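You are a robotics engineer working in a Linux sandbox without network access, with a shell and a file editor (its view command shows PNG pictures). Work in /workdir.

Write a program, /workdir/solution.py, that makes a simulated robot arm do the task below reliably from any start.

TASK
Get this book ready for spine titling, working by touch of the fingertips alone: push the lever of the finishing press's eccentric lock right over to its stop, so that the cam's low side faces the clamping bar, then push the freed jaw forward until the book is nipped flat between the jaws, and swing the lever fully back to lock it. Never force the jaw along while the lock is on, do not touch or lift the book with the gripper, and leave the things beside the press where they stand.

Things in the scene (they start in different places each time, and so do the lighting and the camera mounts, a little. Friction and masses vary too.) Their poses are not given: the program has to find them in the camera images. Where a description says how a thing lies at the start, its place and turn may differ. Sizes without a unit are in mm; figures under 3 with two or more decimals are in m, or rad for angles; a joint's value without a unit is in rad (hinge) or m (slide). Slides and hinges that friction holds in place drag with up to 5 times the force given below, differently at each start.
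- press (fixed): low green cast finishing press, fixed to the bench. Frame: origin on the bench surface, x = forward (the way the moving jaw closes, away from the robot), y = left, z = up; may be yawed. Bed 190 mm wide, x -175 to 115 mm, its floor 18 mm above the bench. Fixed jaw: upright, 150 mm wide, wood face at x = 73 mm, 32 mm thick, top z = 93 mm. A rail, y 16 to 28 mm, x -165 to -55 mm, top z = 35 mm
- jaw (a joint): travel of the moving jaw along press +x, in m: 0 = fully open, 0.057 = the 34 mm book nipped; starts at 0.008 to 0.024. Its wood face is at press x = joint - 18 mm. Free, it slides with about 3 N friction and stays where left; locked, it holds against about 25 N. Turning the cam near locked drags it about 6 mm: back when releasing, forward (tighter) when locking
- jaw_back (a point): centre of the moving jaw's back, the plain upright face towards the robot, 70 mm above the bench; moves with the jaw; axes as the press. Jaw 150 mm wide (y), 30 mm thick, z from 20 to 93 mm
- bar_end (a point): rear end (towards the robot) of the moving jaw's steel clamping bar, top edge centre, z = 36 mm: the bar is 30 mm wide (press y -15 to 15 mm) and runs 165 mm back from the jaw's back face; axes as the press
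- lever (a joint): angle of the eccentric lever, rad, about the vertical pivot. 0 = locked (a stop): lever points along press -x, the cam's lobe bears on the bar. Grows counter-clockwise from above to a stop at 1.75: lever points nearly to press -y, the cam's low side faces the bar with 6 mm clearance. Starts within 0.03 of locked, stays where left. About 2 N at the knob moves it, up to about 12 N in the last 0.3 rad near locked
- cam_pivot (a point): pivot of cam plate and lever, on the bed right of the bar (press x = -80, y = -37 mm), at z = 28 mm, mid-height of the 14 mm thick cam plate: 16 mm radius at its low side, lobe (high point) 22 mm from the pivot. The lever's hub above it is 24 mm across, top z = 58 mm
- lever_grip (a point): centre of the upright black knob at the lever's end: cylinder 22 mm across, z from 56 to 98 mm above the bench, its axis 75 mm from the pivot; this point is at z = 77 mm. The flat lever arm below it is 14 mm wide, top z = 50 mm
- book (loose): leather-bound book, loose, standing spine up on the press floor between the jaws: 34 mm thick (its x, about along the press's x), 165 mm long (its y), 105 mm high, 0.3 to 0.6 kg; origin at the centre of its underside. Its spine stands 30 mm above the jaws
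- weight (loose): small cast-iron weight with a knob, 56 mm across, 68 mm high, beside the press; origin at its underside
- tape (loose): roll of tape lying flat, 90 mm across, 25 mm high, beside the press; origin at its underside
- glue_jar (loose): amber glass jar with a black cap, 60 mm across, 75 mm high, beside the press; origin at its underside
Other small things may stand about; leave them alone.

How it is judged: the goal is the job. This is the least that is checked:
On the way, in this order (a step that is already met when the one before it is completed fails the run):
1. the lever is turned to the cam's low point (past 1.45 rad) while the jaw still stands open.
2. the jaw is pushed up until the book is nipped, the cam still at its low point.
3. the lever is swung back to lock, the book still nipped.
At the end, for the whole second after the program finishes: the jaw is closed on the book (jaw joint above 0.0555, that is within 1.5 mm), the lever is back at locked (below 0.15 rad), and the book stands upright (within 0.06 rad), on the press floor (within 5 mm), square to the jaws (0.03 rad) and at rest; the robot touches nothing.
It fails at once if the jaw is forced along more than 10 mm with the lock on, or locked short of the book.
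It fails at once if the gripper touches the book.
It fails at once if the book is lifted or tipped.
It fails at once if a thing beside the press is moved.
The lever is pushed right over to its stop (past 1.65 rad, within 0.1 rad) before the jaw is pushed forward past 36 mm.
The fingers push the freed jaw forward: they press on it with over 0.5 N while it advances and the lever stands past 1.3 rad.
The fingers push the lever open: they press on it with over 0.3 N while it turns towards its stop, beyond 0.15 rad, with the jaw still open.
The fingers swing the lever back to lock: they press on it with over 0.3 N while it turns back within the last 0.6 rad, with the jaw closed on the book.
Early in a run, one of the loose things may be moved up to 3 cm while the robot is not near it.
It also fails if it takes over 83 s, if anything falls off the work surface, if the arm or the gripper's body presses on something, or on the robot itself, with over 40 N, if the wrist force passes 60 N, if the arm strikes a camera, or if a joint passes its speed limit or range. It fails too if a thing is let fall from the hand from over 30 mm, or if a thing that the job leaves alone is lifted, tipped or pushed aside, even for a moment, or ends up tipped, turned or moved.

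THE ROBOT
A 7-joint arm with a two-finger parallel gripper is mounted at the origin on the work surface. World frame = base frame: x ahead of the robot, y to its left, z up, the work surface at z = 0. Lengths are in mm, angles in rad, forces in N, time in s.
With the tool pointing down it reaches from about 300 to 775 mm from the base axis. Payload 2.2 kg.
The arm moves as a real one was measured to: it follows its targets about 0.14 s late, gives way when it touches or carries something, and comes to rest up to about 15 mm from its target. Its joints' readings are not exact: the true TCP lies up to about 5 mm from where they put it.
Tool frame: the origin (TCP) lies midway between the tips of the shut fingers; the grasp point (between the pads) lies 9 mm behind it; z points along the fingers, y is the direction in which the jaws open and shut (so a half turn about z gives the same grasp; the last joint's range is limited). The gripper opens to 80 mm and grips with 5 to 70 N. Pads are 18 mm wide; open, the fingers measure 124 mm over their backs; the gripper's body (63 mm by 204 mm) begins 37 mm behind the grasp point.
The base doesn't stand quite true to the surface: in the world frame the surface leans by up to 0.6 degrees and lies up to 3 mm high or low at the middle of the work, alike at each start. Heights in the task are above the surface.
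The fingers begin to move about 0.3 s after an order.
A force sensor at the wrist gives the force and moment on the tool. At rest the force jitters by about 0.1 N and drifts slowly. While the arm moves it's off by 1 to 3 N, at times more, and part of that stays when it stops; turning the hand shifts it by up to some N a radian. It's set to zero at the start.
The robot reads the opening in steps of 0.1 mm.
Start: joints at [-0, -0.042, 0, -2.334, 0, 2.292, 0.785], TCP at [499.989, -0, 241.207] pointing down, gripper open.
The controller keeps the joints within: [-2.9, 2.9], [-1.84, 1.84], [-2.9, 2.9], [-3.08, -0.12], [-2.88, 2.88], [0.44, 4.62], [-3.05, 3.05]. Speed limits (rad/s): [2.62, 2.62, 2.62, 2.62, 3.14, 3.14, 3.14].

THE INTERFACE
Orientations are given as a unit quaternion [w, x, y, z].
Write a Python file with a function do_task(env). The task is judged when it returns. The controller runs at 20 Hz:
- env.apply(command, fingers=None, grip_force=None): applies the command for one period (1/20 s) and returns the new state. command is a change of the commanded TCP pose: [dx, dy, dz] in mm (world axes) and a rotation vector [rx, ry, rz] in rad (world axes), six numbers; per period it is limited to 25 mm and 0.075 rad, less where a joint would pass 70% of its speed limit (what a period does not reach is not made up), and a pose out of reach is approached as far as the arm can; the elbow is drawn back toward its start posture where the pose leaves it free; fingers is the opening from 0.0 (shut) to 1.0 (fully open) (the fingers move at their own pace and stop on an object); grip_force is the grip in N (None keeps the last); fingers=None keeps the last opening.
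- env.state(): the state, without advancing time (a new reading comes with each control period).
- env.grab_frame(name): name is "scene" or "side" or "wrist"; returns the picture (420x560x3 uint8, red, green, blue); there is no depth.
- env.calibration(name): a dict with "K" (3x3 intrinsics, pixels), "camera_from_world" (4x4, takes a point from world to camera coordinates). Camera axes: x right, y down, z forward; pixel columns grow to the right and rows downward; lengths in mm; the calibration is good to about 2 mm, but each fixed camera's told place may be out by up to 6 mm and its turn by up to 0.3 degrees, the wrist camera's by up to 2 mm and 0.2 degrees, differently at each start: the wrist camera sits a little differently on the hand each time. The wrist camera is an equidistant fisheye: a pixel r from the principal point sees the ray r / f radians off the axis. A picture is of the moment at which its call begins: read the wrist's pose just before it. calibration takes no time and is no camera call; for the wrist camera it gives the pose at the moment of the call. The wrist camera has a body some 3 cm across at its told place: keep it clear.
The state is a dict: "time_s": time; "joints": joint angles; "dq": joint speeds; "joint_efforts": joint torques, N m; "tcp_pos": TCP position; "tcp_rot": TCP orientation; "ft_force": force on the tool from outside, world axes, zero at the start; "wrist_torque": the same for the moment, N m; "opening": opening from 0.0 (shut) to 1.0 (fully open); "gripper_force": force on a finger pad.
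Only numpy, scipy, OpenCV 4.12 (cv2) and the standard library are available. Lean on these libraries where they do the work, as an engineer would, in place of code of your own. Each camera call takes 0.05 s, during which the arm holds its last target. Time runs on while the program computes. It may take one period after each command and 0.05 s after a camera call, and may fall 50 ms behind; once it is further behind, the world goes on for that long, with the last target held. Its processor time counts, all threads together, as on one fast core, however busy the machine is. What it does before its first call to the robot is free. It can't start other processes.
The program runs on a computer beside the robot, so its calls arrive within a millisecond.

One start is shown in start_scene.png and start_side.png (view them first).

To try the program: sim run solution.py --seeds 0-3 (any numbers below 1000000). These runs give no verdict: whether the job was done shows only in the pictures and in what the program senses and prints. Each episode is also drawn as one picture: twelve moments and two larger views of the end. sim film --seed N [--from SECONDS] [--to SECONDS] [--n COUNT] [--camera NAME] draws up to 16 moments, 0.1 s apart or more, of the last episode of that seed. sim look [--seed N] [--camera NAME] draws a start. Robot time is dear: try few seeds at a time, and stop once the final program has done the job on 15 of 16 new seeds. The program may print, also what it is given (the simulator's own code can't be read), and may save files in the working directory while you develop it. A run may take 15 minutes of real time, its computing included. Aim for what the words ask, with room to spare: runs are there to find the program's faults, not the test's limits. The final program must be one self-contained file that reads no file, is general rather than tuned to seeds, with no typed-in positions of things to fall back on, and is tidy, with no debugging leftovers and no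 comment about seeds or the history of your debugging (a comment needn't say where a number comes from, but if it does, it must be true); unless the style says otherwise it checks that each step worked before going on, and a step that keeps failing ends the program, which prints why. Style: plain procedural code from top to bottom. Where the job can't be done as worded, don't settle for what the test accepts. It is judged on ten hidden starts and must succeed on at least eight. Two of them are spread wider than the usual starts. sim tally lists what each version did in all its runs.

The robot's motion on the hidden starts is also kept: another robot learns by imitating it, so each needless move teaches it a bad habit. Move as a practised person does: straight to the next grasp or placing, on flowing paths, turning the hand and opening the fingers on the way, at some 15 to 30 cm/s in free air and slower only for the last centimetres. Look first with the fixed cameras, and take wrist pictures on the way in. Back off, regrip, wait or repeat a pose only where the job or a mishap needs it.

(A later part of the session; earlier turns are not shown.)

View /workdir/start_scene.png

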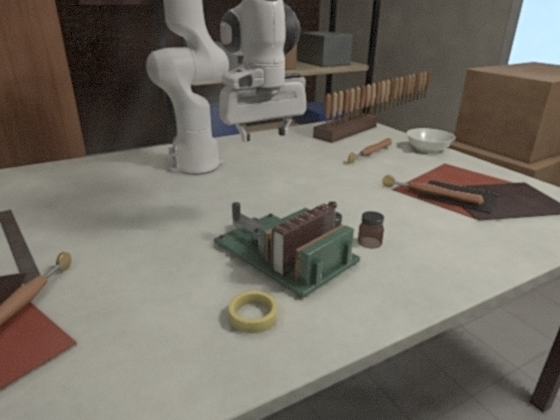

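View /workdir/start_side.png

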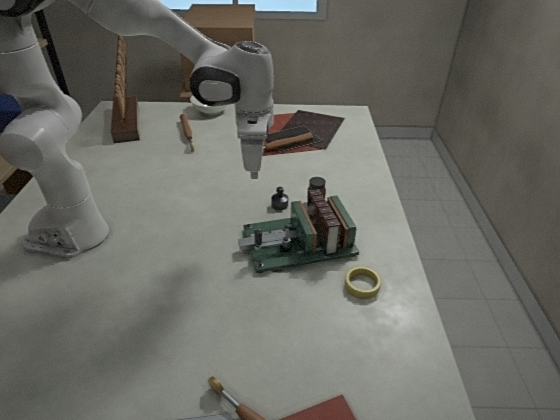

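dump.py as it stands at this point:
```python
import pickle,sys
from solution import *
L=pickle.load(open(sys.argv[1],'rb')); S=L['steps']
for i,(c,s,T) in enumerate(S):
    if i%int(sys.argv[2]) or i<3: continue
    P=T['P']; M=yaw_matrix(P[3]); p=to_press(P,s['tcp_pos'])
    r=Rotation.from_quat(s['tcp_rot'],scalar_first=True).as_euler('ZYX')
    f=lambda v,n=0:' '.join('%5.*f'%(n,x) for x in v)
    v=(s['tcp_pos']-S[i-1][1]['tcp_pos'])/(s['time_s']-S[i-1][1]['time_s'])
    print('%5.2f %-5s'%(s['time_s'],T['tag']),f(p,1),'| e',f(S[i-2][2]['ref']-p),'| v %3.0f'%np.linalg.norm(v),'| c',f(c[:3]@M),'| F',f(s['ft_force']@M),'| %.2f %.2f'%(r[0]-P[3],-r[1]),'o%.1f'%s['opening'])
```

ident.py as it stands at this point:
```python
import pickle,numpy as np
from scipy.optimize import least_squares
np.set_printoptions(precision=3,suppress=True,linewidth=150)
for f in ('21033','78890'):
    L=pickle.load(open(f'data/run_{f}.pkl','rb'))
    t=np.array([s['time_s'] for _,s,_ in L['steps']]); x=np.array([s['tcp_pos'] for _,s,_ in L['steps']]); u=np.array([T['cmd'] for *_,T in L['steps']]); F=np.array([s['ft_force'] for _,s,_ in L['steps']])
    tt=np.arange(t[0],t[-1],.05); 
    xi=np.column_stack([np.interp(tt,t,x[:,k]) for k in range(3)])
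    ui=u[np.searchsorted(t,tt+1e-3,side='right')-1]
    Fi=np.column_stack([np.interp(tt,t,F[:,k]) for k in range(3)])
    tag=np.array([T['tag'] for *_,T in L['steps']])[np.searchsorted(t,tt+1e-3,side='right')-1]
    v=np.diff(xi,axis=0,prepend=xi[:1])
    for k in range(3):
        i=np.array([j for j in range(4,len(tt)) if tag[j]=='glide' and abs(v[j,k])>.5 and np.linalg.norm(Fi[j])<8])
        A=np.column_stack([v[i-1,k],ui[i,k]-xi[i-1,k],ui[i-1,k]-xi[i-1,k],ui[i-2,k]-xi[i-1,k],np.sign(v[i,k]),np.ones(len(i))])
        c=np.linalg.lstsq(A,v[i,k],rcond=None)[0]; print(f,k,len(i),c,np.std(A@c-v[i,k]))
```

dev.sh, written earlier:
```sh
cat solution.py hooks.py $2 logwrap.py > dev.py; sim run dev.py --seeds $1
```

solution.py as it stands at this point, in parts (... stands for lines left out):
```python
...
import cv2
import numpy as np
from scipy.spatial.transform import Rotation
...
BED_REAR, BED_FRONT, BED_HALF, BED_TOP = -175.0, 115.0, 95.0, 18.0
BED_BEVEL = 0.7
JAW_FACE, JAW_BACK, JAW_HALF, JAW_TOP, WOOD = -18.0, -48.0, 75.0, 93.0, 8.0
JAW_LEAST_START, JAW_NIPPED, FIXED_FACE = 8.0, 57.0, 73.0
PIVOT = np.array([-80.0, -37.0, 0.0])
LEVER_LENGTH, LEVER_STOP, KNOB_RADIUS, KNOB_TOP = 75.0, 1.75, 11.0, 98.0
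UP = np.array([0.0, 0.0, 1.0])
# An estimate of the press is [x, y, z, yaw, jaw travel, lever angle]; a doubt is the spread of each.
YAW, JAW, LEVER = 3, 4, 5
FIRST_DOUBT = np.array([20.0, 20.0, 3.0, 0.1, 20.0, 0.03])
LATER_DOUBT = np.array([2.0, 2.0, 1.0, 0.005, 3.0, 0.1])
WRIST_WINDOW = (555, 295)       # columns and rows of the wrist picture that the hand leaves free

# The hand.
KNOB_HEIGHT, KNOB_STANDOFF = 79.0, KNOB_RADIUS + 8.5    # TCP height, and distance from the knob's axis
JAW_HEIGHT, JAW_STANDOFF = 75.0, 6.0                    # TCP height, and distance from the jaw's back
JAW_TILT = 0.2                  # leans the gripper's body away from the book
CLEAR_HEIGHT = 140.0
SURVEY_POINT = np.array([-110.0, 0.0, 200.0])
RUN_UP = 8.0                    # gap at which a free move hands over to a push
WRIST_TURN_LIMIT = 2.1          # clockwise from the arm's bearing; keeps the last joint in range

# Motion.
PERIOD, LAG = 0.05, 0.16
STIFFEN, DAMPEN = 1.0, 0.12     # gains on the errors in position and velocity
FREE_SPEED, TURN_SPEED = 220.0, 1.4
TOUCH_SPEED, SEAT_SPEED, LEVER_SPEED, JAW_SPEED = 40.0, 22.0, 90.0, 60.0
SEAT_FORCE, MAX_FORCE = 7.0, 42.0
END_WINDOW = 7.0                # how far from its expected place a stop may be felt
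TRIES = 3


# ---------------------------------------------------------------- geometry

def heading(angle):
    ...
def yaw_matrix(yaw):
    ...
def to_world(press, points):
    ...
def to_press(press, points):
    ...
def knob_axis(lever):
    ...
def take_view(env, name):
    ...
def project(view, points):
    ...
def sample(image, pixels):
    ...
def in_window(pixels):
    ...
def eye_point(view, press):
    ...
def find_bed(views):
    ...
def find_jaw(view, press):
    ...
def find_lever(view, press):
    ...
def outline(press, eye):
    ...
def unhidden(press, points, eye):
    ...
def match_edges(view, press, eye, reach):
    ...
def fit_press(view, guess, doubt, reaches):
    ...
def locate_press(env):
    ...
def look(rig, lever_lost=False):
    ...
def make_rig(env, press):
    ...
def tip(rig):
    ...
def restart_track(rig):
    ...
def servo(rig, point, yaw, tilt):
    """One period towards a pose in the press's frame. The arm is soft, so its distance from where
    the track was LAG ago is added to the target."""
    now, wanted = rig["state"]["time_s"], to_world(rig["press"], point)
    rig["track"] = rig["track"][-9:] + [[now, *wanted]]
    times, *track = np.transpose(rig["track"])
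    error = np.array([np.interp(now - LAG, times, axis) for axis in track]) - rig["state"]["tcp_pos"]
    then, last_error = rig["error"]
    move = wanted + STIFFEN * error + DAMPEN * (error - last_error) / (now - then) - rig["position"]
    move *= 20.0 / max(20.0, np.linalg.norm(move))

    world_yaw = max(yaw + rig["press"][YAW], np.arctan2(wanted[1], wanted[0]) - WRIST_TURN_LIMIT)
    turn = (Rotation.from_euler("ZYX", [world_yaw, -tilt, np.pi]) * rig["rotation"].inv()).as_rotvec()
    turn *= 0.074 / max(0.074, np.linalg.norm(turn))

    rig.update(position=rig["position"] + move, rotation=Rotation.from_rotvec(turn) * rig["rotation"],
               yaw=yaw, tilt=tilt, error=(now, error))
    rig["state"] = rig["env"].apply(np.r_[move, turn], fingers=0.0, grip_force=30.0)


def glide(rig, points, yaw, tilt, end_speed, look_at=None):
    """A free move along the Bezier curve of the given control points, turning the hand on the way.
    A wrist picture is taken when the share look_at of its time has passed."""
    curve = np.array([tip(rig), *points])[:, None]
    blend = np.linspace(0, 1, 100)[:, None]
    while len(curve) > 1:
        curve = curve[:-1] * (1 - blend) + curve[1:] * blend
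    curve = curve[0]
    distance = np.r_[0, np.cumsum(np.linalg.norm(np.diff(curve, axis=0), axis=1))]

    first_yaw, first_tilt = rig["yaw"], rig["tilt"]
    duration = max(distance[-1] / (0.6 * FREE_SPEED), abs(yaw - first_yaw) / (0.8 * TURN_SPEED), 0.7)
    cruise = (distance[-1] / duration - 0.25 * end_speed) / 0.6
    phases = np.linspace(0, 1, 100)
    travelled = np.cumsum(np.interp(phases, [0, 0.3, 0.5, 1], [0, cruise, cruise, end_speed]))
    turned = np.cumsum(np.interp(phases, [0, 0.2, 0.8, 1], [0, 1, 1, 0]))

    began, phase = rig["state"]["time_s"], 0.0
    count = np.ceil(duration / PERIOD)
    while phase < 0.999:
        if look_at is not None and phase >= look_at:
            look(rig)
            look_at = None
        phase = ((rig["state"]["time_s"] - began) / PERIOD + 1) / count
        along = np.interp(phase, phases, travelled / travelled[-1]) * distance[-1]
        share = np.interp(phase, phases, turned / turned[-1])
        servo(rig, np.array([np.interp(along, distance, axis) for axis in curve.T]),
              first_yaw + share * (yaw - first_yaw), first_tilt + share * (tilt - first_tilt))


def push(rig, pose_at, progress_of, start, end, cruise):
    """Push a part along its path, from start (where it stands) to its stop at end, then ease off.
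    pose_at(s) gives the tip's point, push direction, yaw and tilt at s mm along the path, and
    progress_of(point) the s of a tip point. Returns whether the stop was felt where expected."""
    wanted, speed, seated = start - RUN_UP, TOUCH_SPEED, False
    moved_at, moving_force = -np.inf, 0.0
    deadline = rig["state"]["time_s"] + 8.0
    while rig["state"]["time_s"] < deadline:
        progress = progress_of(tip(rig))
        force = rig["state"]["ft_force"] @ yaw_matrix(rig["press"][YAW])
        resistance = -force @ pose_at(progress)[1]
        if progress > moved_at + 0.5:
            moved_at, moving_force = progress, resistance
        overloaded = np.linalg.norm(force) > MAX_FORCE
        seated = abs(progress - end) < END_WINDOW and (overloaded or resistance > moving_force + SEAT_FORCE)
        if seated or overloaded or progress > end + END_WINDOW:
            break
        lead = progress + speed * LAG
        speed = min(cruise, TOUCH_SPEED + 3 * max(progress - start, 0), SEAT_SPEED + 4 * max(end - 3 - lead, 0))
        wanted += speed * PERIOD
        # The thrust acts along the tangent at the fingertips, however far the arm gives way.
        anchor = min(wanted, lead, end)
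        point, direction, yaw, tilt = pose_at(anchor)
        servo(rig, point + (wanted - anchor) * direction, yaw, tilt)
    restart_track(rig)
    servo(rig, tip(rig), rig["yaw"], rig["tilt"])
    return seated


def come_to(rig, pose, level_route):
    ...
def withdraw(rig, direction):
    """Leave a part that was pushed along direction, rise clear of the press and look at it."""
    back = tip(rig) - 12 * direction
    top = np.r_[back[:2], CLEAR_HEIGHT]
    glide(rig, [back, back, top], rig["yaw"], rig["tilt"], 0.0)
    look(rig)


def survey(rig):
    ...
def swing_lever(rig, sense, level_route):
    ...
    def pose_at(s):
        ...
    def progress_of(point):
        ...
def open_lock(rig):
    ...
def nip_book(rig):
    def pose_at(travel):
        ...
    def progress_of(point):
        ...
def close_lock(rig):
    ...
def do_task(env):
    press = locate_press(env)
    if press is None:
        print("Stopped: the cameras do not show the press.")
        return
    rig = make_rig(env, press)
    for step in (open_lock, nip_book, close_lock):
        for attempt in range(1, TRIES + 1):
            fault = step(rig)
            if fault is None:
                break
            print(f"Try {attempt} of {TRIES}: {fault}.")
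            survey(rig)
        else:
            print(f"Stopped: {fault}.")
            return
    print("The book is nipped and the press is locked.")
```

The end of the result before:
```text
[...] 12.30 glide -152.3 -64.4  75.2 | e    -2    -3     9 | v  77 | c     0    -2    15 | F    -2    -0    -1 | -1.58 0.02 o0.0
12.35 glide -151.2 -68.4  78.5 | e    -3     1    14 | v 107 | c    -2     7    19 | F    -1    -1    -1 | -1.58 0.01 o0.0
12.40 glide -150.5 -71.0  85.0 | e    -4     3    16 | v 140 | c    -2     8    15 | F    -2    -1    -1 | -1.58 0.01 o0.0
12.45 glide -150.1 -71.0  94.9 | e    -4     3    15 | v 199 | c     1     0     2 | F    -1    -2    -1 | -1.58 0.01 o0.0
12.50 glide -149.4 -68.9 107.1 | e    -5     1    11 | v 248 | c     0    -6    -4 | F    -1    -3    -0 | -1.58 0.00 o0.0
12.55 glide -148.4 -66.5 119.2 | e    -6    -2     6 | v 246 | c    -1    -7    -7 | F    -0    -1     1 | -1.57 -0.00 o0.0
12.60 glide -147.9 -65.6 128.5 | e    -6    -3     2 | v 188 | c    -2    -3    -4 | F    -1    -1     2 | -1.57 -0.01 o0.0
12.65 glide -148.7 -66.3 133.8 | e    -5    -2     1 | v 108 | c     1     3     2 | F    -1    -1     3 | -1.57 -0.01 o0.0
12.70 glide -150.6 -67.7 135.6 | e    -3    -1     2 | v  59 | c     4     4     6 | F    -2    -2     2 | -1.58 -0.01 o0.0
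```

```bash
cd /workdir; python3 - <<'E'
s=open('solution.py').read()
def rep(a,b):
    global s
    assert s.count(a)==1,a
    s=s.replace(a,b)
rep("STIFFEN, DAMPEN = 1.0, 0.12     # gains on the errors in position and velocity\n",
"STIFFEN = np.array([1.0, 1.0, 2.2])     # gain on the position error, per world axis\nDAMPEN = np.array([0.12, 0.1, 0.16])    # gain on its rate\n")
rep("= 79.0, KNOB_RADIUS","= 82.0, KNOB_RADIUS")
rep("JAW_HEIGHT, JAW_STANDOFF = 75.0","JAW_HEIGHT, JAW_STANDOFF = 77.0")
rep("CLEAR_HEIGHT = 140.0","CLEAR_HEIGHT = 155.0")
rep("40.0, 22.0, 90.0, 60.0","45.0, 28.0, 90.0, 60.0")
rep("SEAT_FORCE, MAX_FORCE = 7.0, 42.0","SEAT_FORCE, MAX_FORCE = 8.0, 42.0")
rep("TURN_SPEED), 0.7)","TURN_SPEED), 0.9)")
rep("move *= 20.0 / max(20.0,","move *= 24.0 / max(24.0,")
rep("    moved_at, moving_force = -np.inf, 0.0\n","    moved_at, drag = -np.inf, 0.0\n")
rep("            moved_at, moving_force = progress, resistance\n","            moved_at, drag = progress, 0.6 * drag + 0.4 * resistance\n")
rep("resistance > moving_force + SEAT_FORCE","resistance > drag + SEAT_FORCE")
rep("anchor = min(wanted, lead, end)","anchor = min(max(min(wanted, lead), start), end)")
rep("TOUCH_SPEED + 3 * max","TOUCH_SPEED + 4 * max")
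rep("SEAT_SPEED + 4 * max(end - 3 - lead, 0)","SEAT_SPEED + 4 * max(end - 2 - lead, 0)")
rep('''    top = np.r_[back[:2], CLEAR_HEIGHT]
    glide(rig, [back, back, top], rig["yaw"], rig["tilt"], 0.0)
    look(rig)
''','''    glide(rig, [back, back + 8 * UP, np.r_[back[:2], CLEAR_HEIGHT]], rig["yaw"], rig["tilt"], 0.0)
    look(rig)
''')
rep('''        for attempt in range(1, TRIES + 1):
            fault = step(rig)
            if fault is None:
                break
            print(f"Try {attempt} of {TRIES}: {fault}.")
            survey(rig)
        else:
            print(f"Stopped: {fault}.")
            return
''','''        fault = step(rig)
        for _ in range(TRIES - 1):
            if fault is None:
                break
            print(f"Trying again: {fault}.")
            survey(rig)
            fault = step(rig)
        if fault is not None:
            print(f"Stopped after {TRIES} tries: {fault}.")
            return
''')
open('solution.py','w').write(s)
E
cat > summ.py <<'E'
import pickle,sys
from solution import *
for f in sys.argv[1:]:
    L=pickle.load(open(f,'rb')); S=L['steps']; P=S[-1][2]['P']; P=[T['P'] for *_,T in S if T['tilt']>.1][0]
    p=to_press(P,np.array([s['tcp_pos'] for _,s,_ in S])); t=np.array([s['time_s'] for _,s,_ in S]); tag=np.array([T['tag'] for *_,T in S])
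    F=np.array([np.linalg.norm(s['ft_force']) for _,s,_ in S]); q=np.array([s['joints'] for _,s,_ in S])
    R=Rotation.from_quat([s['tcp_rot'] for _,s,_ in S],scalar_first=True)
    low=(t>2.2)&(t<t[-1]-1)
    # gripper body against the book's place (its face is never behind the jaw's), and the knob's top
    g=np.stack(np.meshgrid(np.linspace(-31.5,31.5,5),np.linspace(-102,102,13),[-46,-60]),-1).reshape(-1,3); book=99;kn=99
    for i in range(len(S)):
        c=to_press(P,R[i].apply(g)+S[i][1]['tcp_pos']); T=S[i][2]
        face=max(T['P'][JAW]-18-6 if T['P'][JAW]<50 else 39, p[i,0]+36 if (T['tilt']>.1 and tag[i]=='push') else -99)
        d=np.linalg.norm(np.maximum(np.c_[face-c[:,0],np.abs(c[:,1])-88,c[:,2]-123],0),axis=1).min(); book=min(book,d); kn=min(kn,c[:,2].min()-98)
    free=(tag=='glide')&np.array([not (tag[max(0,i-6):i]=='push').any() for i in range(len(S))])
    print(f[9:-4],'T %.1f z %.0f..%.0f ymin %.0f  body-book %.0f body-knob %.0f  Ffree %.0f q7 %.2f'%(t[-1],p[low,2].min(),p[low,2].max(),p[low,1].min(),book,kn,F[free].max(),q[:,6].max()))
E
sh dev.sh 4-7 | tee out.txt; python3 summ.py $(grep -o 'data/run.*pkl' out.txt)
```

```text
seed 4: ran (13.3 s)
  peaks (forces smoothed over 0.04 s; joint_speed as a share of its limit): {'wrist_N': 25.86, 'joint_speed': 0.47}
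  printed:
    look t=1.15 [637.121, 0.762, -5.964, -0.248, 17.647, 0.017] d [1.  0.2 0.6] 
    push t=4.30 True end err -0.1 lat [ 0.1 -0.6  0.8] F 14.8
    look t=4.35 [637.045, 1.549, -5.104, -0.248, 12.22, 1.747] d [-0.3  0.7  0.9] 
    push t=7.15 True end err -0.0 lat [ 0.  -1.3  0.7] F 19.8
    push t=10.95 True end err 0.2 lat [ 1.  -0.  -3.2] F 21.8
    look t=11.90 [636.518, 1.407, -5.272, -0.247, 57.079, -0.007] d [-0.5 -0.3 -0.2] 
    The book is nipped and the press is locked.
    data/run_82067.pkl
seed 5: ran (13.05 s)
  peaks (forces smoothed over 0.04 s; joint_speed as a share of its limit): {'wrist_N': 25.89, 'joint_speed': 0.51}
  printed:
    look t=1.10 [633.176, 54.929, -5.554, -0.128, 8.718, 0.008] d [-0.  -0.8  0.3] 
    push t=4.15 True end err -0.2 lat [ 0.1 -0.3  0.9] F 12.0
    look t=4.20 [634.33, 56.683, -5.003, -0.128, 3.865, 1.743] d [0.9 1.9 0.6] 
    push t=7.00 True end err -1.9 lat [ 0.  -1.3  1.3] F 21.5
    push t=10.70 True end err 0.1 lat [ 1.4 -0.  -3.1] F 22.8
    look t=11.65 [631.802, 56.15, -4.98, -0.128, 56.679, 0.012] d [-2.4 -0.9  0. ] 
    The book is nipped and the press is locked.
    data/run_57842.pkl
seed 6: ran (13.0 s)
  peaks (forces smoothed over 0.04 s; joint_speed as a share of its limit): {'wrist_N': 24.78, 'joint_speed': 0.51}
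  printed:
    look t=1.05 [627.359, 72.692, -3.554, -0.073, 24.2, 0.018] d [ 1.  -0.1  0.5] 
    push t=4.15 True end err 0.8 lat [ 0.2 -1.2  1. ] F 13.6
    look t=4.20 [627.478, 72.946, -3.048, -0.072, 20.174, 1.747] d [0.1 0.3 0.5] 
    push t=6.90 True end err 0.2 lat [ 0.  -1.2  0.7] F 22.2
    push t=10.65 True end err 0.9 lat [ 1.1 -0.  -3.1] F 25.9
    look t=11.60 [626.809, 73.51, -3.122, -0.072, 58.002, -0.017] d [-0.7  0.5 -0.1] 
    The book is nipped and the press is locked.
    data/run_22470.pkl
seed 7: ran (13.4 s)
  peaks (forces smoothed over 0.04 s; joint_speed as a share of its limit): {'wrist_N': 27.88, 'joint_speed': 0.52}
  printed:
    look t=1.10 [626.663, 85.197, -4.421, -0.163, 13.048, 0.029] d [1.9 0.1 0.3] 
    push t=4.20 True end err 0.0 lat [ 0.2 -1.4  0.7] F 13.6
    look t=4.25 [627.075, 86.519, -3.961, -0.163, 8.109, 1.717] d [0.2 1.4 0.5] 
    push t=7.20 True end err -0.3 lat [-0.  -1.8  0.9] F 25.4
    push t=11.05 True end err -0.8 lat [ 2.1  0.  -3.1] F 29.3
    look t=12.00 [627.075, 86.029, -4.089, -0.161, 57.158, 0.005] d [ 0.1 -0.5 -0.1] 
    The book is nipped and the press is locked.
    data/run_57317.pkl
seed 4 drawn, picture: /workdir/pics/film_16_4.png
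seed 5 drawn, picture: /workdir/pics/film_16_5.png
seed 6 drawn, picture: /workdir/pics/film_16_6.png
seed 7 drawn, picture: /workdir/pics/film_16_7.png
4 run
82067 T 11.8 z 73..82 ymin -116  body-book 12 body-knob 14  Ffree 6 q7 2.61
57842 T 11.6 z 74..82 ymin -116  body-book 12 body-knob 15  Ffree 5 q7 2.59
22470 T 11.6 z 73..83 ymin -116  body-book 11 body-knob 15  Ffree 6 q7 2.53
57317 T 11.9 z 73..82 ymin -117  body-book 11 body-knob 14  Ffree 5 q7 2.67
```

```bash
cd /workdir; sim film --seed 7 --from 4 --to 8.5 --n 12 --camera side; sim film --seed 7 --from 5.8 --to 12.5 --n 12 --camera wrist; python3 dump.py data/run_57317.pkl 2 | cut -c1-110
```

```text
picture: /workdir/pics/part_0_7.png
picture: /workdir/pics/part_1_7.png
 0.40 glide -110.3 -103.9 244.3 | e    -1     4    -2 | v  23 | c    -2     6    -5 | F     0    -1     1 | 0.
 0.50 glide -112.8 -98.7 240.2 | e    -1     5    -2 | v  90 | c    -2     5    -4 | F    -0    -1     1 | 0.0
 0.60 glide -116.7 -87.9 232.5 | e    -1     4    -2 | v 151 | c    -3     4    -4 | F    -0    -1    -1 | -0.
 0.70 glide -121.9 -75.4 223.0 | e    -1     4    -3 | v 168 | c    -3     7    -8 | F    -1    -2    -0 | -0.
 0.80 glide -127.6 -62.3 211.4 | e    -2     5    -4 | v 192 | c    -3     8   -10 | F    -0    -1    -1 | -0.
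 0.90 glide -133.9 -48.0 196.2 | e    -1     3    -3 | v 224 | c    -2     4    -5 | F    -0    -1    -1 | -0.
 1.00 glide -140.1 -35.4 180.4 | e     0     3    -3 | v 201 | c    -1     5    -7 | F    -1    -2    -0 | -0.
 1.15 glide -147.5 -21.6 159.5 | e     3    -1     2 | v 165 | c    -4     8   -22 | F     1    -0    -1 | -0.
 1.25 glide -150.0 -13.8 143.4 | e     1     2    -5 | v 195 | c     1     1    -4 | F     1    -1     0 | -0.
 1.35 glide -153.8  -7.1 125.0 | e     2     0    -1 | v 190 | c    -0    -1     2 | F    -1    -1    -1 | -1.
 1.45 glide -156.1  -4.9 112.9 | e     3     1    -1 | v 103 | c    -0     2    -9 | F     2    -2    -0 | -1.
 1.55 glide -155.8  -4.6 105.2 | e     1     1    -5 | v  77 | c    -2     0   -11 | F     0    -4     2 | -1.
 1.65 glide -155.8  -3.9  94.2 | e     1    -0    -3 | v 123 | c    -0    -3     2 | F    -2    -2     1 | -1.
 1.75 glide -157.3  -5.9  82.8 | e     2    -1     2 | v 106 | c     2    -2     8 | F    -0    -3    -0 | -1.
 1.85 push  -156.4 -10.7  80.3 | e     1    -0     2 | v  53 | c    -1    -1    -5 | F    -1    -3    -0 | -1.
 1.95 push  -154.4 -14.9  80.8 | e    -1    -0     1 | v  42 | c    -2    -3    -0 | F     0    -2    -1 | -1.
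 2.05 push  -154.6 -17.6  80.0 | e    -1    -2     2 | v  26 | c     1    -4     1 | F     0    -2     0 | -1.
 2.15 push  -154.9 -20.5  79.4 | e    -1    -4     3 | v  32 | c    -1    -3     1 | F    -5     4     2 | -1.
 2.25 push  -155.4 -21.8  79.4 | e    -1    -7     3 | v  13 | c     2    -6    -1 | F    -3     4     1 | -1.
 2.35 push  -156.0 -25.2  79.4 | e    -0    -9     3 | v  45 | c     1    -4    -0 | F    -4     5     0 | -1.
 2.45 push  -156.5 -32.1  79.5 | e     1    -8     3 | v  75 | c     1    -2     0 | F    -4     4     1 | -1.
 2.55 push  -156.4 -40.4  79.4 | e     1    -7     3 | v  88 | c     1    -5     0 | F    -5     1     1 | -1.
 2.65 push  -154.7 -50.9  79.4 | e     1    -6     3 | v 111 | c     1    -3     0 | F    -4     0     2 | -1.
 2.75 push  -152.0 -61.2  79.5 | e     1    -4     3 | v 103 | c     2    -3    -0 | F     1     1    -1 | -1.
 2.85 push  -149.2 -69.3  79.8 | e     2    -5     2 | v  81 | c     3    -5    -1 | F     0     2    -3 | -0.
 2.95 push  -146.1 -77.0  80.4 | e     4    -5     2 | v  85 | c     4    -4    -1 | F    -1     1    -1 | -0.
 3.05 push  -141.7 -85.1  81.8 | e     6    -4     0 | v  95 | c     4    -2    -2 | F    -1     2    -2 | -0.
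 3.15 push  -136.2 -91.9  82.3 | e     7    -3    -0 | v  85 | c     4    -2    -0 | F    -1     0    -1 | -0.
 3.25 push  -129.5 -97.9  82.3 | e     7    -3    -0 | v  94 | c     4    -2     1 | F    -2    -0    -2 | -0.
 3.35 push  -122.1 -103.2  82.3 | e     8    -2    -0 | v  91 | c     5    -2     1 | F    -3    -0     1 | -0
 3.45 push  -114.3 -107.5  82.4 | e     8    -1    -0 | v  90 | c     5    -1    -0 | F    -3    -0     2 | -0
 3.55 push  -105.9 -111.1  82.5 | e     9     0    -1 | v  92 | c     3     0    -0 | F    -4     1     0 | -0
 3.65 push  -97.5 -113.3  82.5 | e     8     1    -1 | v  84 | c     1     0     0 | F    -3    -1     0 | -0.
 3.75 push  -90.8 -114.5  82.5 | e     6     2    -1 | v  61 | c     0    -0     0 | F    -3    -2     3 | 0.0
 3.85 push  -86.7 -115.0  82.6 | e     5     2    -1 | v  35 | c     2     0    -0 | F    -3    -2     2 | 0.1
 3.95 push  -85.8 -115.3  82.6 | e     7     2    -1 | v   3 | c     3     1     0 | F    -6    -3     2 | 0.1
 4.05 push  -85.5 -115.5  82.6 | e    10     3    -1 | v   4 | c     2     1     0 | F   -10    -2     5 | 0.1
 4.15 push  -85.4 -115.6  82.7 | e    12     4    -1 | v   2 | c     3     0    -1 | F   -14    -3     6 | 0.1
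 4.30 glide -86.2 -117.0  82.0 | e    16     6     0 | v   5 | c    -6    -1     1 | F    -6    -2     5 | 0.1
 4.40 glide -86.4 -116.8  81.2 | e    -1    -0     1 | v  11 | c    -4     3     1 | F    -1    -1     2 | 0.1
 4.50 glide -86.7 -115.1  79.6 | e    -4     3     2 | v  31 | c    -5     9     2 | F     0    -1    -0 | 0.1
 4.60 glide -89.0 -107.0  78.2 | e    -5     6     4 | v 110 | c     0    12     2 | F    -1    -2    -1 | 0.1
 4.70 glide -92.3 -88.4  79.2 | e    -3     5     3 | v 213 | c     3     7    -3 | F     0    -2     1 | 0.14
 4.80 glide -93.2 -65.2  81.2 | e    -2     2     0 | v 229 | c     2     6    -4 | F    -1     1     1 | 0.12
 4.90 glide -93.0 -47.0  82.3 | e     1     3    -2 | v 168 | c     5    11    -2 | F    -1    -1     1 | 0.10
 5.00 glide -92.0 -32.0  81.2 | e     5     5    -1 | v 150 | c     7     9     1 | F    -1     0     1 | 0.08
 5.10 glide -87.1 -16.7  80.3 | e     7     3    -1 | v 165 | c     4     1    -0 | F    -1     1     1 | 0.06
 5.20 glide -78.2  -5.4  80.3 | e     6     0    -2 | v 133 | c     3     0    -3 | F     0     0     1 | 0.04
 5.30 glide -69.7  -1.6  78.3 | e     7     1    -1 | v  87 | c     4     2     3 | F    -1    -1    -0 | 0.03
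 5.40 push  -62.5  -1.3  76.1 | e     6     1     1 | v  73 | c     2     0     3 | F    -0    -1    -1 | 0.01
 5.50 push  -55.0  -0.6  77.7 | e     3     1    -1 | v  76 | c    -1    -1    -5 | F     0     0     1 | 0.01
 5.60 push  -51.1  -1.3  78.4 | e     4     1    -1 | v  30 | c     4     1    -1 | F    -0    -0     0 | 0.01
 5.70 push  -48.1  -1.9  76.9 | e     6     2     0 | v  40 | c     4     1     4 | F    -0    -1    -1 | 0.01
 5.80 push  -45.5  -1.6  76.6 | e     7     2     0 | v   5 | c     1    -1    -2 | F   -10    -1     5 | 0.01
 5.90 push  -45.3  -1.6  76.9 | e    12     2     0 | v   3 | c     5    -0    -2 | F   -13    -0     3 | 0.01
 6.00 push  -43.3  -1.5  77.0 | e    14     2     0 | v  28 | c     3     0    -0 | F   -13    -2     3 | 0.01
 6.10 push  -38.7  -1.5  77.1 | e    15     2    -0 | v  51 | c     2     0    -0 | F   -13    -3     4 | 0.00
 6.20 push  -33.2  -1.5  77.1 | e    15     2    -0 | v  55 | c     3     0     0 | F   -12    -2     4 | 0.00
 6.30 push  -27.6  -1.6  77.2 | e    15     2    -0 | v  56 | c     3     0    -0 | F   -13    -3     4 | 0.00
 6.40 push  -21.6  -1.6  77.3 | e    15     2    -0 | v  60 | c     3     0    -0 | F   -14    -2     5 | -0.0
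 6.50 push  -15.9  -1.6  77.4 | e    16     2    -0 | v  57 | c     3    -0    -0 | F   -14    -2     5 | -0.0
 6.60 push  -10.1  -1.7  77.4 | e    16     2    -0 | v  58 | c     2     0    -0 | F   -13    -3     5 | -0.0
 6.70 push   -4.2  -1.7  77.5 | e    15     2    -0 | v  58 | c     1    -0    -0 | F   -13    -3     5 | -0.0
 6.80 push    0.9  -1.7  77.5 | e    14     2    -0 | v  48 | c     0    -0     0 | F   -13    -3     6 | -0.0
 6.90 push    2.6  -1.8  77.5 | e    15     2    -0 | v   4 | c     1     0     0 | F   -17    -1     7 | -0.0
 7.00 push    2.7  -1.8  77.6 | e    18     2    -1 | v   2 | c     2    -0    -0 | F   -21    -2     8 | 0.00
 7.10 push    2.7  -1.8  77.8 | e    20     2    -1 | v   2 | c     3     0    -0 | F   -25    -2    10 | 0.00
 7.20 push    2.7  -1.8  77.9 | e    23     2    -1 | v   2 | c   -24    -2     1 | F   -24    -2     9 | 0.00
 7.30 glide   2.1  -1.8  77.4 | e     1    -0     0 | v   6 | c    -3    -1     1 | F    -8    -2     7 | 0.00
 7.40 glide   1.7  -1.9  76.5 | e    -2    -1     1 | v  15 | c    -5    -6     1 | F    -1     0     0 | 0.00
 7.50 glide  -0.8  -6.7  73.7 | e    -5    -6     5 | v  84 | c    -4   -13     6 | F    -1     2    -0 | 0.02
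 7.60 glide  -3.7 -22.0  74.0 | e    -6    -7     5 | v 181 | c    -0    -9     0 | F    -0     3     0 | 0.03
 7.70 glide  -4.9 -45.0  78.2 | e    -7    -4     2 | v 244 | c    -3    -5    -7 | F     1     1     1 | 0.05
 7.80 glide  -8.4 -67.2  78.7 | e    -7    -1     2 | v 214 | c    -1    -6     3 | F     0    -1     1 | 0.07
 7.90 glide -13.3 -83.5  76.1 | e    -6    -1     5 | v 159 | c    -2    -8     7 | F    -0     0    -1 | 0.09
 8.00 glide -17.0 -96.4  78.3 | e    -8    -1     3 | v 133 | c    -6    -3    -5 | F     0    -1     1 | 0.10
 8.10 glide -22.3 -106.0  81.3 | e   -10     2     1 | v 107 | c    -5     1    -5 | F     0    -0     1 | 0.1
 8.20 push  -31.5 -109.4  78.4 | e    -8     3     4 | v 109 | c     1    -0     8 | F    -0    -0    -1 | 0.1
 8.30 push  -38.3 -107.8  76.9 | e    -6     0     5 | v  54 | c    -1    -3     2 | F    -1     0    -1 | 0.1
 8.40 push  -40.1 -107.5  81.0 | e    -8    -1     1 | v  47 | c    -7    -0   -10 | F     1     0     1 | 0.1
 8.50 push  -46.5 -108.6  80.3 | e    -7    -0     2 | v  86 | c     2     1     3 | F     0     0     1 | 0.1
 8.60 push  -50.5 -109.1  78.5 | e    -7    -0     3 | v  19 | c    -4    -1     5 | F     2     1    -2 | 0.1
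 8.70 push  -52.1 -110.0  79.8 | e   -10    -1     2 | v  30 | c    -6    -2    -4 | F     4     0    -3 | 0.1
 8.80 push  -57.2 -111.4  79.6 | e    -9    -0     2 | v  54 | c    -1     1     3 | F     3    -0     1 | 0.0
 8.90 push  -63.3 -112.8  79.6 | e    -9     0     2 | v  63 | c    -4     0     0 | F     3    -0     0 | -0.
 9.00 push  -69.7 -114.0  79.5 | e   -11     1     2 | v  68 | c    -7     1    -0 | F     5    -0    -0 | -0.
 9.10 push  -78.2 -114.5  79.5 | e   -12     3     3 | v  92 | c    -4     2     0 | F     4    -3    -1 | -0.
 9.20 push  -88.5 -113.7  79.4 | e   -10     4     3 | v 105 | c    -2     2     0 | F     4    -4    -2 | -0.
 9.30 push  -98.0 -111.8  79.3 | e   -10     4     3 | v  94 | c    -4     2     0 | F     2    -5    -1 | -0.
 9.40 push  -106.4 -108.7  79.3 | e    -9     5     3 | v  91 | c    -4     3     0 | F     2    -5    -0 | -0
 9.50 push  -115.0 -104.3  79.2 | e    -8     5     3 | v  99 | c    -3     3     0 | F     1    -7     0 | -0
 9.60 push  -123.4 -98.9  79.1 | e    -7     6     3 | v  99 | c    -2     3     0 | F    -0    -4     0 | -0.
 9.70 push  -130.7 -92.8  79.1 | e    -6     6     3 | v  95 | c    -3     4     0 | F    -1    -6    -0 | -0.
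 9.80 push  -137.3 -85.8  79.0 | e    -5     6     3 | v  96 | c    -2     4     0 | F    -1    -6    -1 | -1.
 9.90 push  -143.0 -77.9  79.0 | e    -4     6     3 | v  98 | c    -1     3     0 | F     0    -7    -1 | -1.
10.00 push  -146.9 -71.5  78.9 | e    -4     7     3 | v  59 | c    -1     3     0 | F     1   -10    -0 | -1.
10.10 push  -148.3 -69.9  78.9 | e    -5    11     3 | v  16 | c    -1     7    -0 | F    -0   -13     0 | -1.
10.20 push  -149.6 -67.1  78.9 | e    -4    13     3 | v  35 | c     1     2     0 | F    -1   -16     0 | -1.
10.30 push  -150.6 -64.3  78.9 | e    -4    15     3 | v  27 | c    -0     2     0 | F    -3   -16     2 | -1.
10.40 push  -151.3 -62.3  78.9 | e    -3    16     3 | v  21 | c    -0     2    -0 | F    -4   -19     4 | -1.
10.50 push  -151.9 -60.0  78.9 | e    -3    17     3 | v  25 | c     0     1    -0 | F    -3   -18     3 | -1.
10.60 push  -152.6 -57.5  78.9 | e    -2    17     3 | v  25 | c     0     1     0 | F     2   -24     1 | -1.
10.70 push  -152.6 -57.6  78.9 | e    -2    20     3 | v   1 | c    -1     6    -0 | F    -2   -20     3 | -1.
10.80 push  -152.6 -57.5  78.9 | e    -2    23     3 | v   1 | c     0     3     0 | F    -3   -24     4 | -1.
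10.90 push  -152.6 -57.3  78.9 | e    -2    26     3 | v   2 | c     0     3     0 | F    -4   -27     5 | -1.
11.00 push  -152.7 -57.2  78.9 | e    -2    28     3 | v   1 | c     0     3    -0 | F    -3   -29     5 | -1.
11.10 glide -152.7 -57.9  78.8 | e    -2    32     3 | v  13 | c     2   -24    -4 | F    -5   -15     4 | -1.
11.20 glide -152.1 -58.8  78.7 | e    -1     1     0 | v  13 | c     0    -3     2 | F    -1    -2     0 | -1.
11.30 glide -150.2 -60.8  79.1 | e    -3    -3     2 | v  34 | c    -2    -5     6 | F    -1    -2    -0 | -1.
11.40 glide -148.1 -66.2  81.4 | e    -5    -1    10 | v  73 | c    -0     2    22 | F    -1    -2    -3 | -1.
11.50 glide -146.7 -69.0  95.2 | e    -6     0    11 | v 178 | c    -1     1     7 | F    -1    -3    -2 | -1.
11.60 glide -145.6 -66.6 120.0 | e    -7    -3     1 | v 256 | c    -0    -4   -14 | F     0    -2     2 | -1.
11.70 glide -146.3 -66.3 134.5 | e    -6    -3     0 | v  98 | c     0     1     7 | F    -0    -2     3 | -1.
11.80 glide -150.5 -68.9 136.3 | e    -2    -0     9 | v  44 | c     6     3    23 | F    -2    -4    -3 | -1.
11.90 glide -149.6 -68.1 146.7 | e    -3    -1     5 | v 139 | c    -3    -2   -10 | F    -2    -1    -0 | -1.
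```

```bash
cd /workdir; cat > ident.py <<'E'
import pickle,glob,numpy as np
from scipy.optimize import least_squares
np.set_printoptions(precision=3,suppress=True,linewidth=150)
segs=[]
for f in glob.glob('data/run_*.pkl'):
    L=pickle.load(open(f,'rb')); S=L['steps']
    t=np.array([s['time_s'] for _,s,_ in S]); x=np.array([s['tcp_pos'] for _,s,_ in S]); u=np.cumsum([c[:3] for c,_,_ in S],axis=0)+[500,0,241.2]
    tag=np.array([T['tag'] for *_,T in S])
    tt=np.arange(t[0],t[-1],.05); ix=np.searchsorted(t,tt+1e-3,side='right')-1
    xi=np.column_stack([np.interp(tt,t,x[:,k]) for k in range(3)]); ui=u[ix]; g=tag[ix]=='glide'
    ok=np.array([g[max(0,i-6):i+1].all() for i in range(len(tt))]); ok[:2]=False
    i=0
    while i<len(tt):
        if ok[i]:
            j=i
            while j<len(tt) and ok[j]: j+=1
            if j-i>=10: segs.append((xi[i-2:j],ui[i-2:j]))
            i=j
        else: i+=1
def step(p,x,v,us):
    w2,c,d,fr=p
    for n in range(5):
        a=np.clip((d-(n*.01))/.01,0,1); b=np.clip((d-.05-n*.01)/.01,0,1); uu=us[2]*(1-a)+us[1]*(a-b)+us[0]*b
        v=v+.01*(w2*(uu-x)-c*v); v=np.sign(v)*np.maximum(np.abs(v)-.01*w2*fr,0); x=x+.01*v
    return x,v
def res(p,k):
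    out=[]
    for X,U in segs:
        X=X[:,k];U=U[:,k]
        x=np.full(2,X[2]); v=np.full(2,(X[3]-X[1])/.1); o=np.array([0,2.]); Y=[]
        for i in range(3,len(X)):
            x,v=step(p,x,v,U[i-2:i+1,None]+o); Y.append(x)
        Y=np.array(Y); r=Y[:,0]-X[3:]; s=Y[:,1]-Y[:,0]; r=r-s*(s@r)/(s@s+1e-6); out.append(r)
    return np.concatenate(out)
if __name__=='__main__':
  for k in range(3):
    r=least_squares(res,[40,6,.025,2],args=(k,),bounds=([5,0,0,0],[300,50,.1,15]),x_scale=[10,1,.01,1],loss='soft_l1',max_nfev=25); print(k,r.x,np.std(r.fun),'lag',r.x[1]/r.x[0]+r.x[2])
E
python3 ident.py
```

View /workdir/pics/part_0_7.png

View /workdir/pics/part_1_7.png

```text
0 [40.365 12.999  0.     0.678] 1.3093499852684827 lag 0.3220407092239132
1 [74.276  8.622  0.037  7.62 ] 1.9728693191083004 lag 0.15312160435284133
2 [62.656  8.685  0.042  3.459] 2.0203178534474655 lag 0.18046950920837304
```

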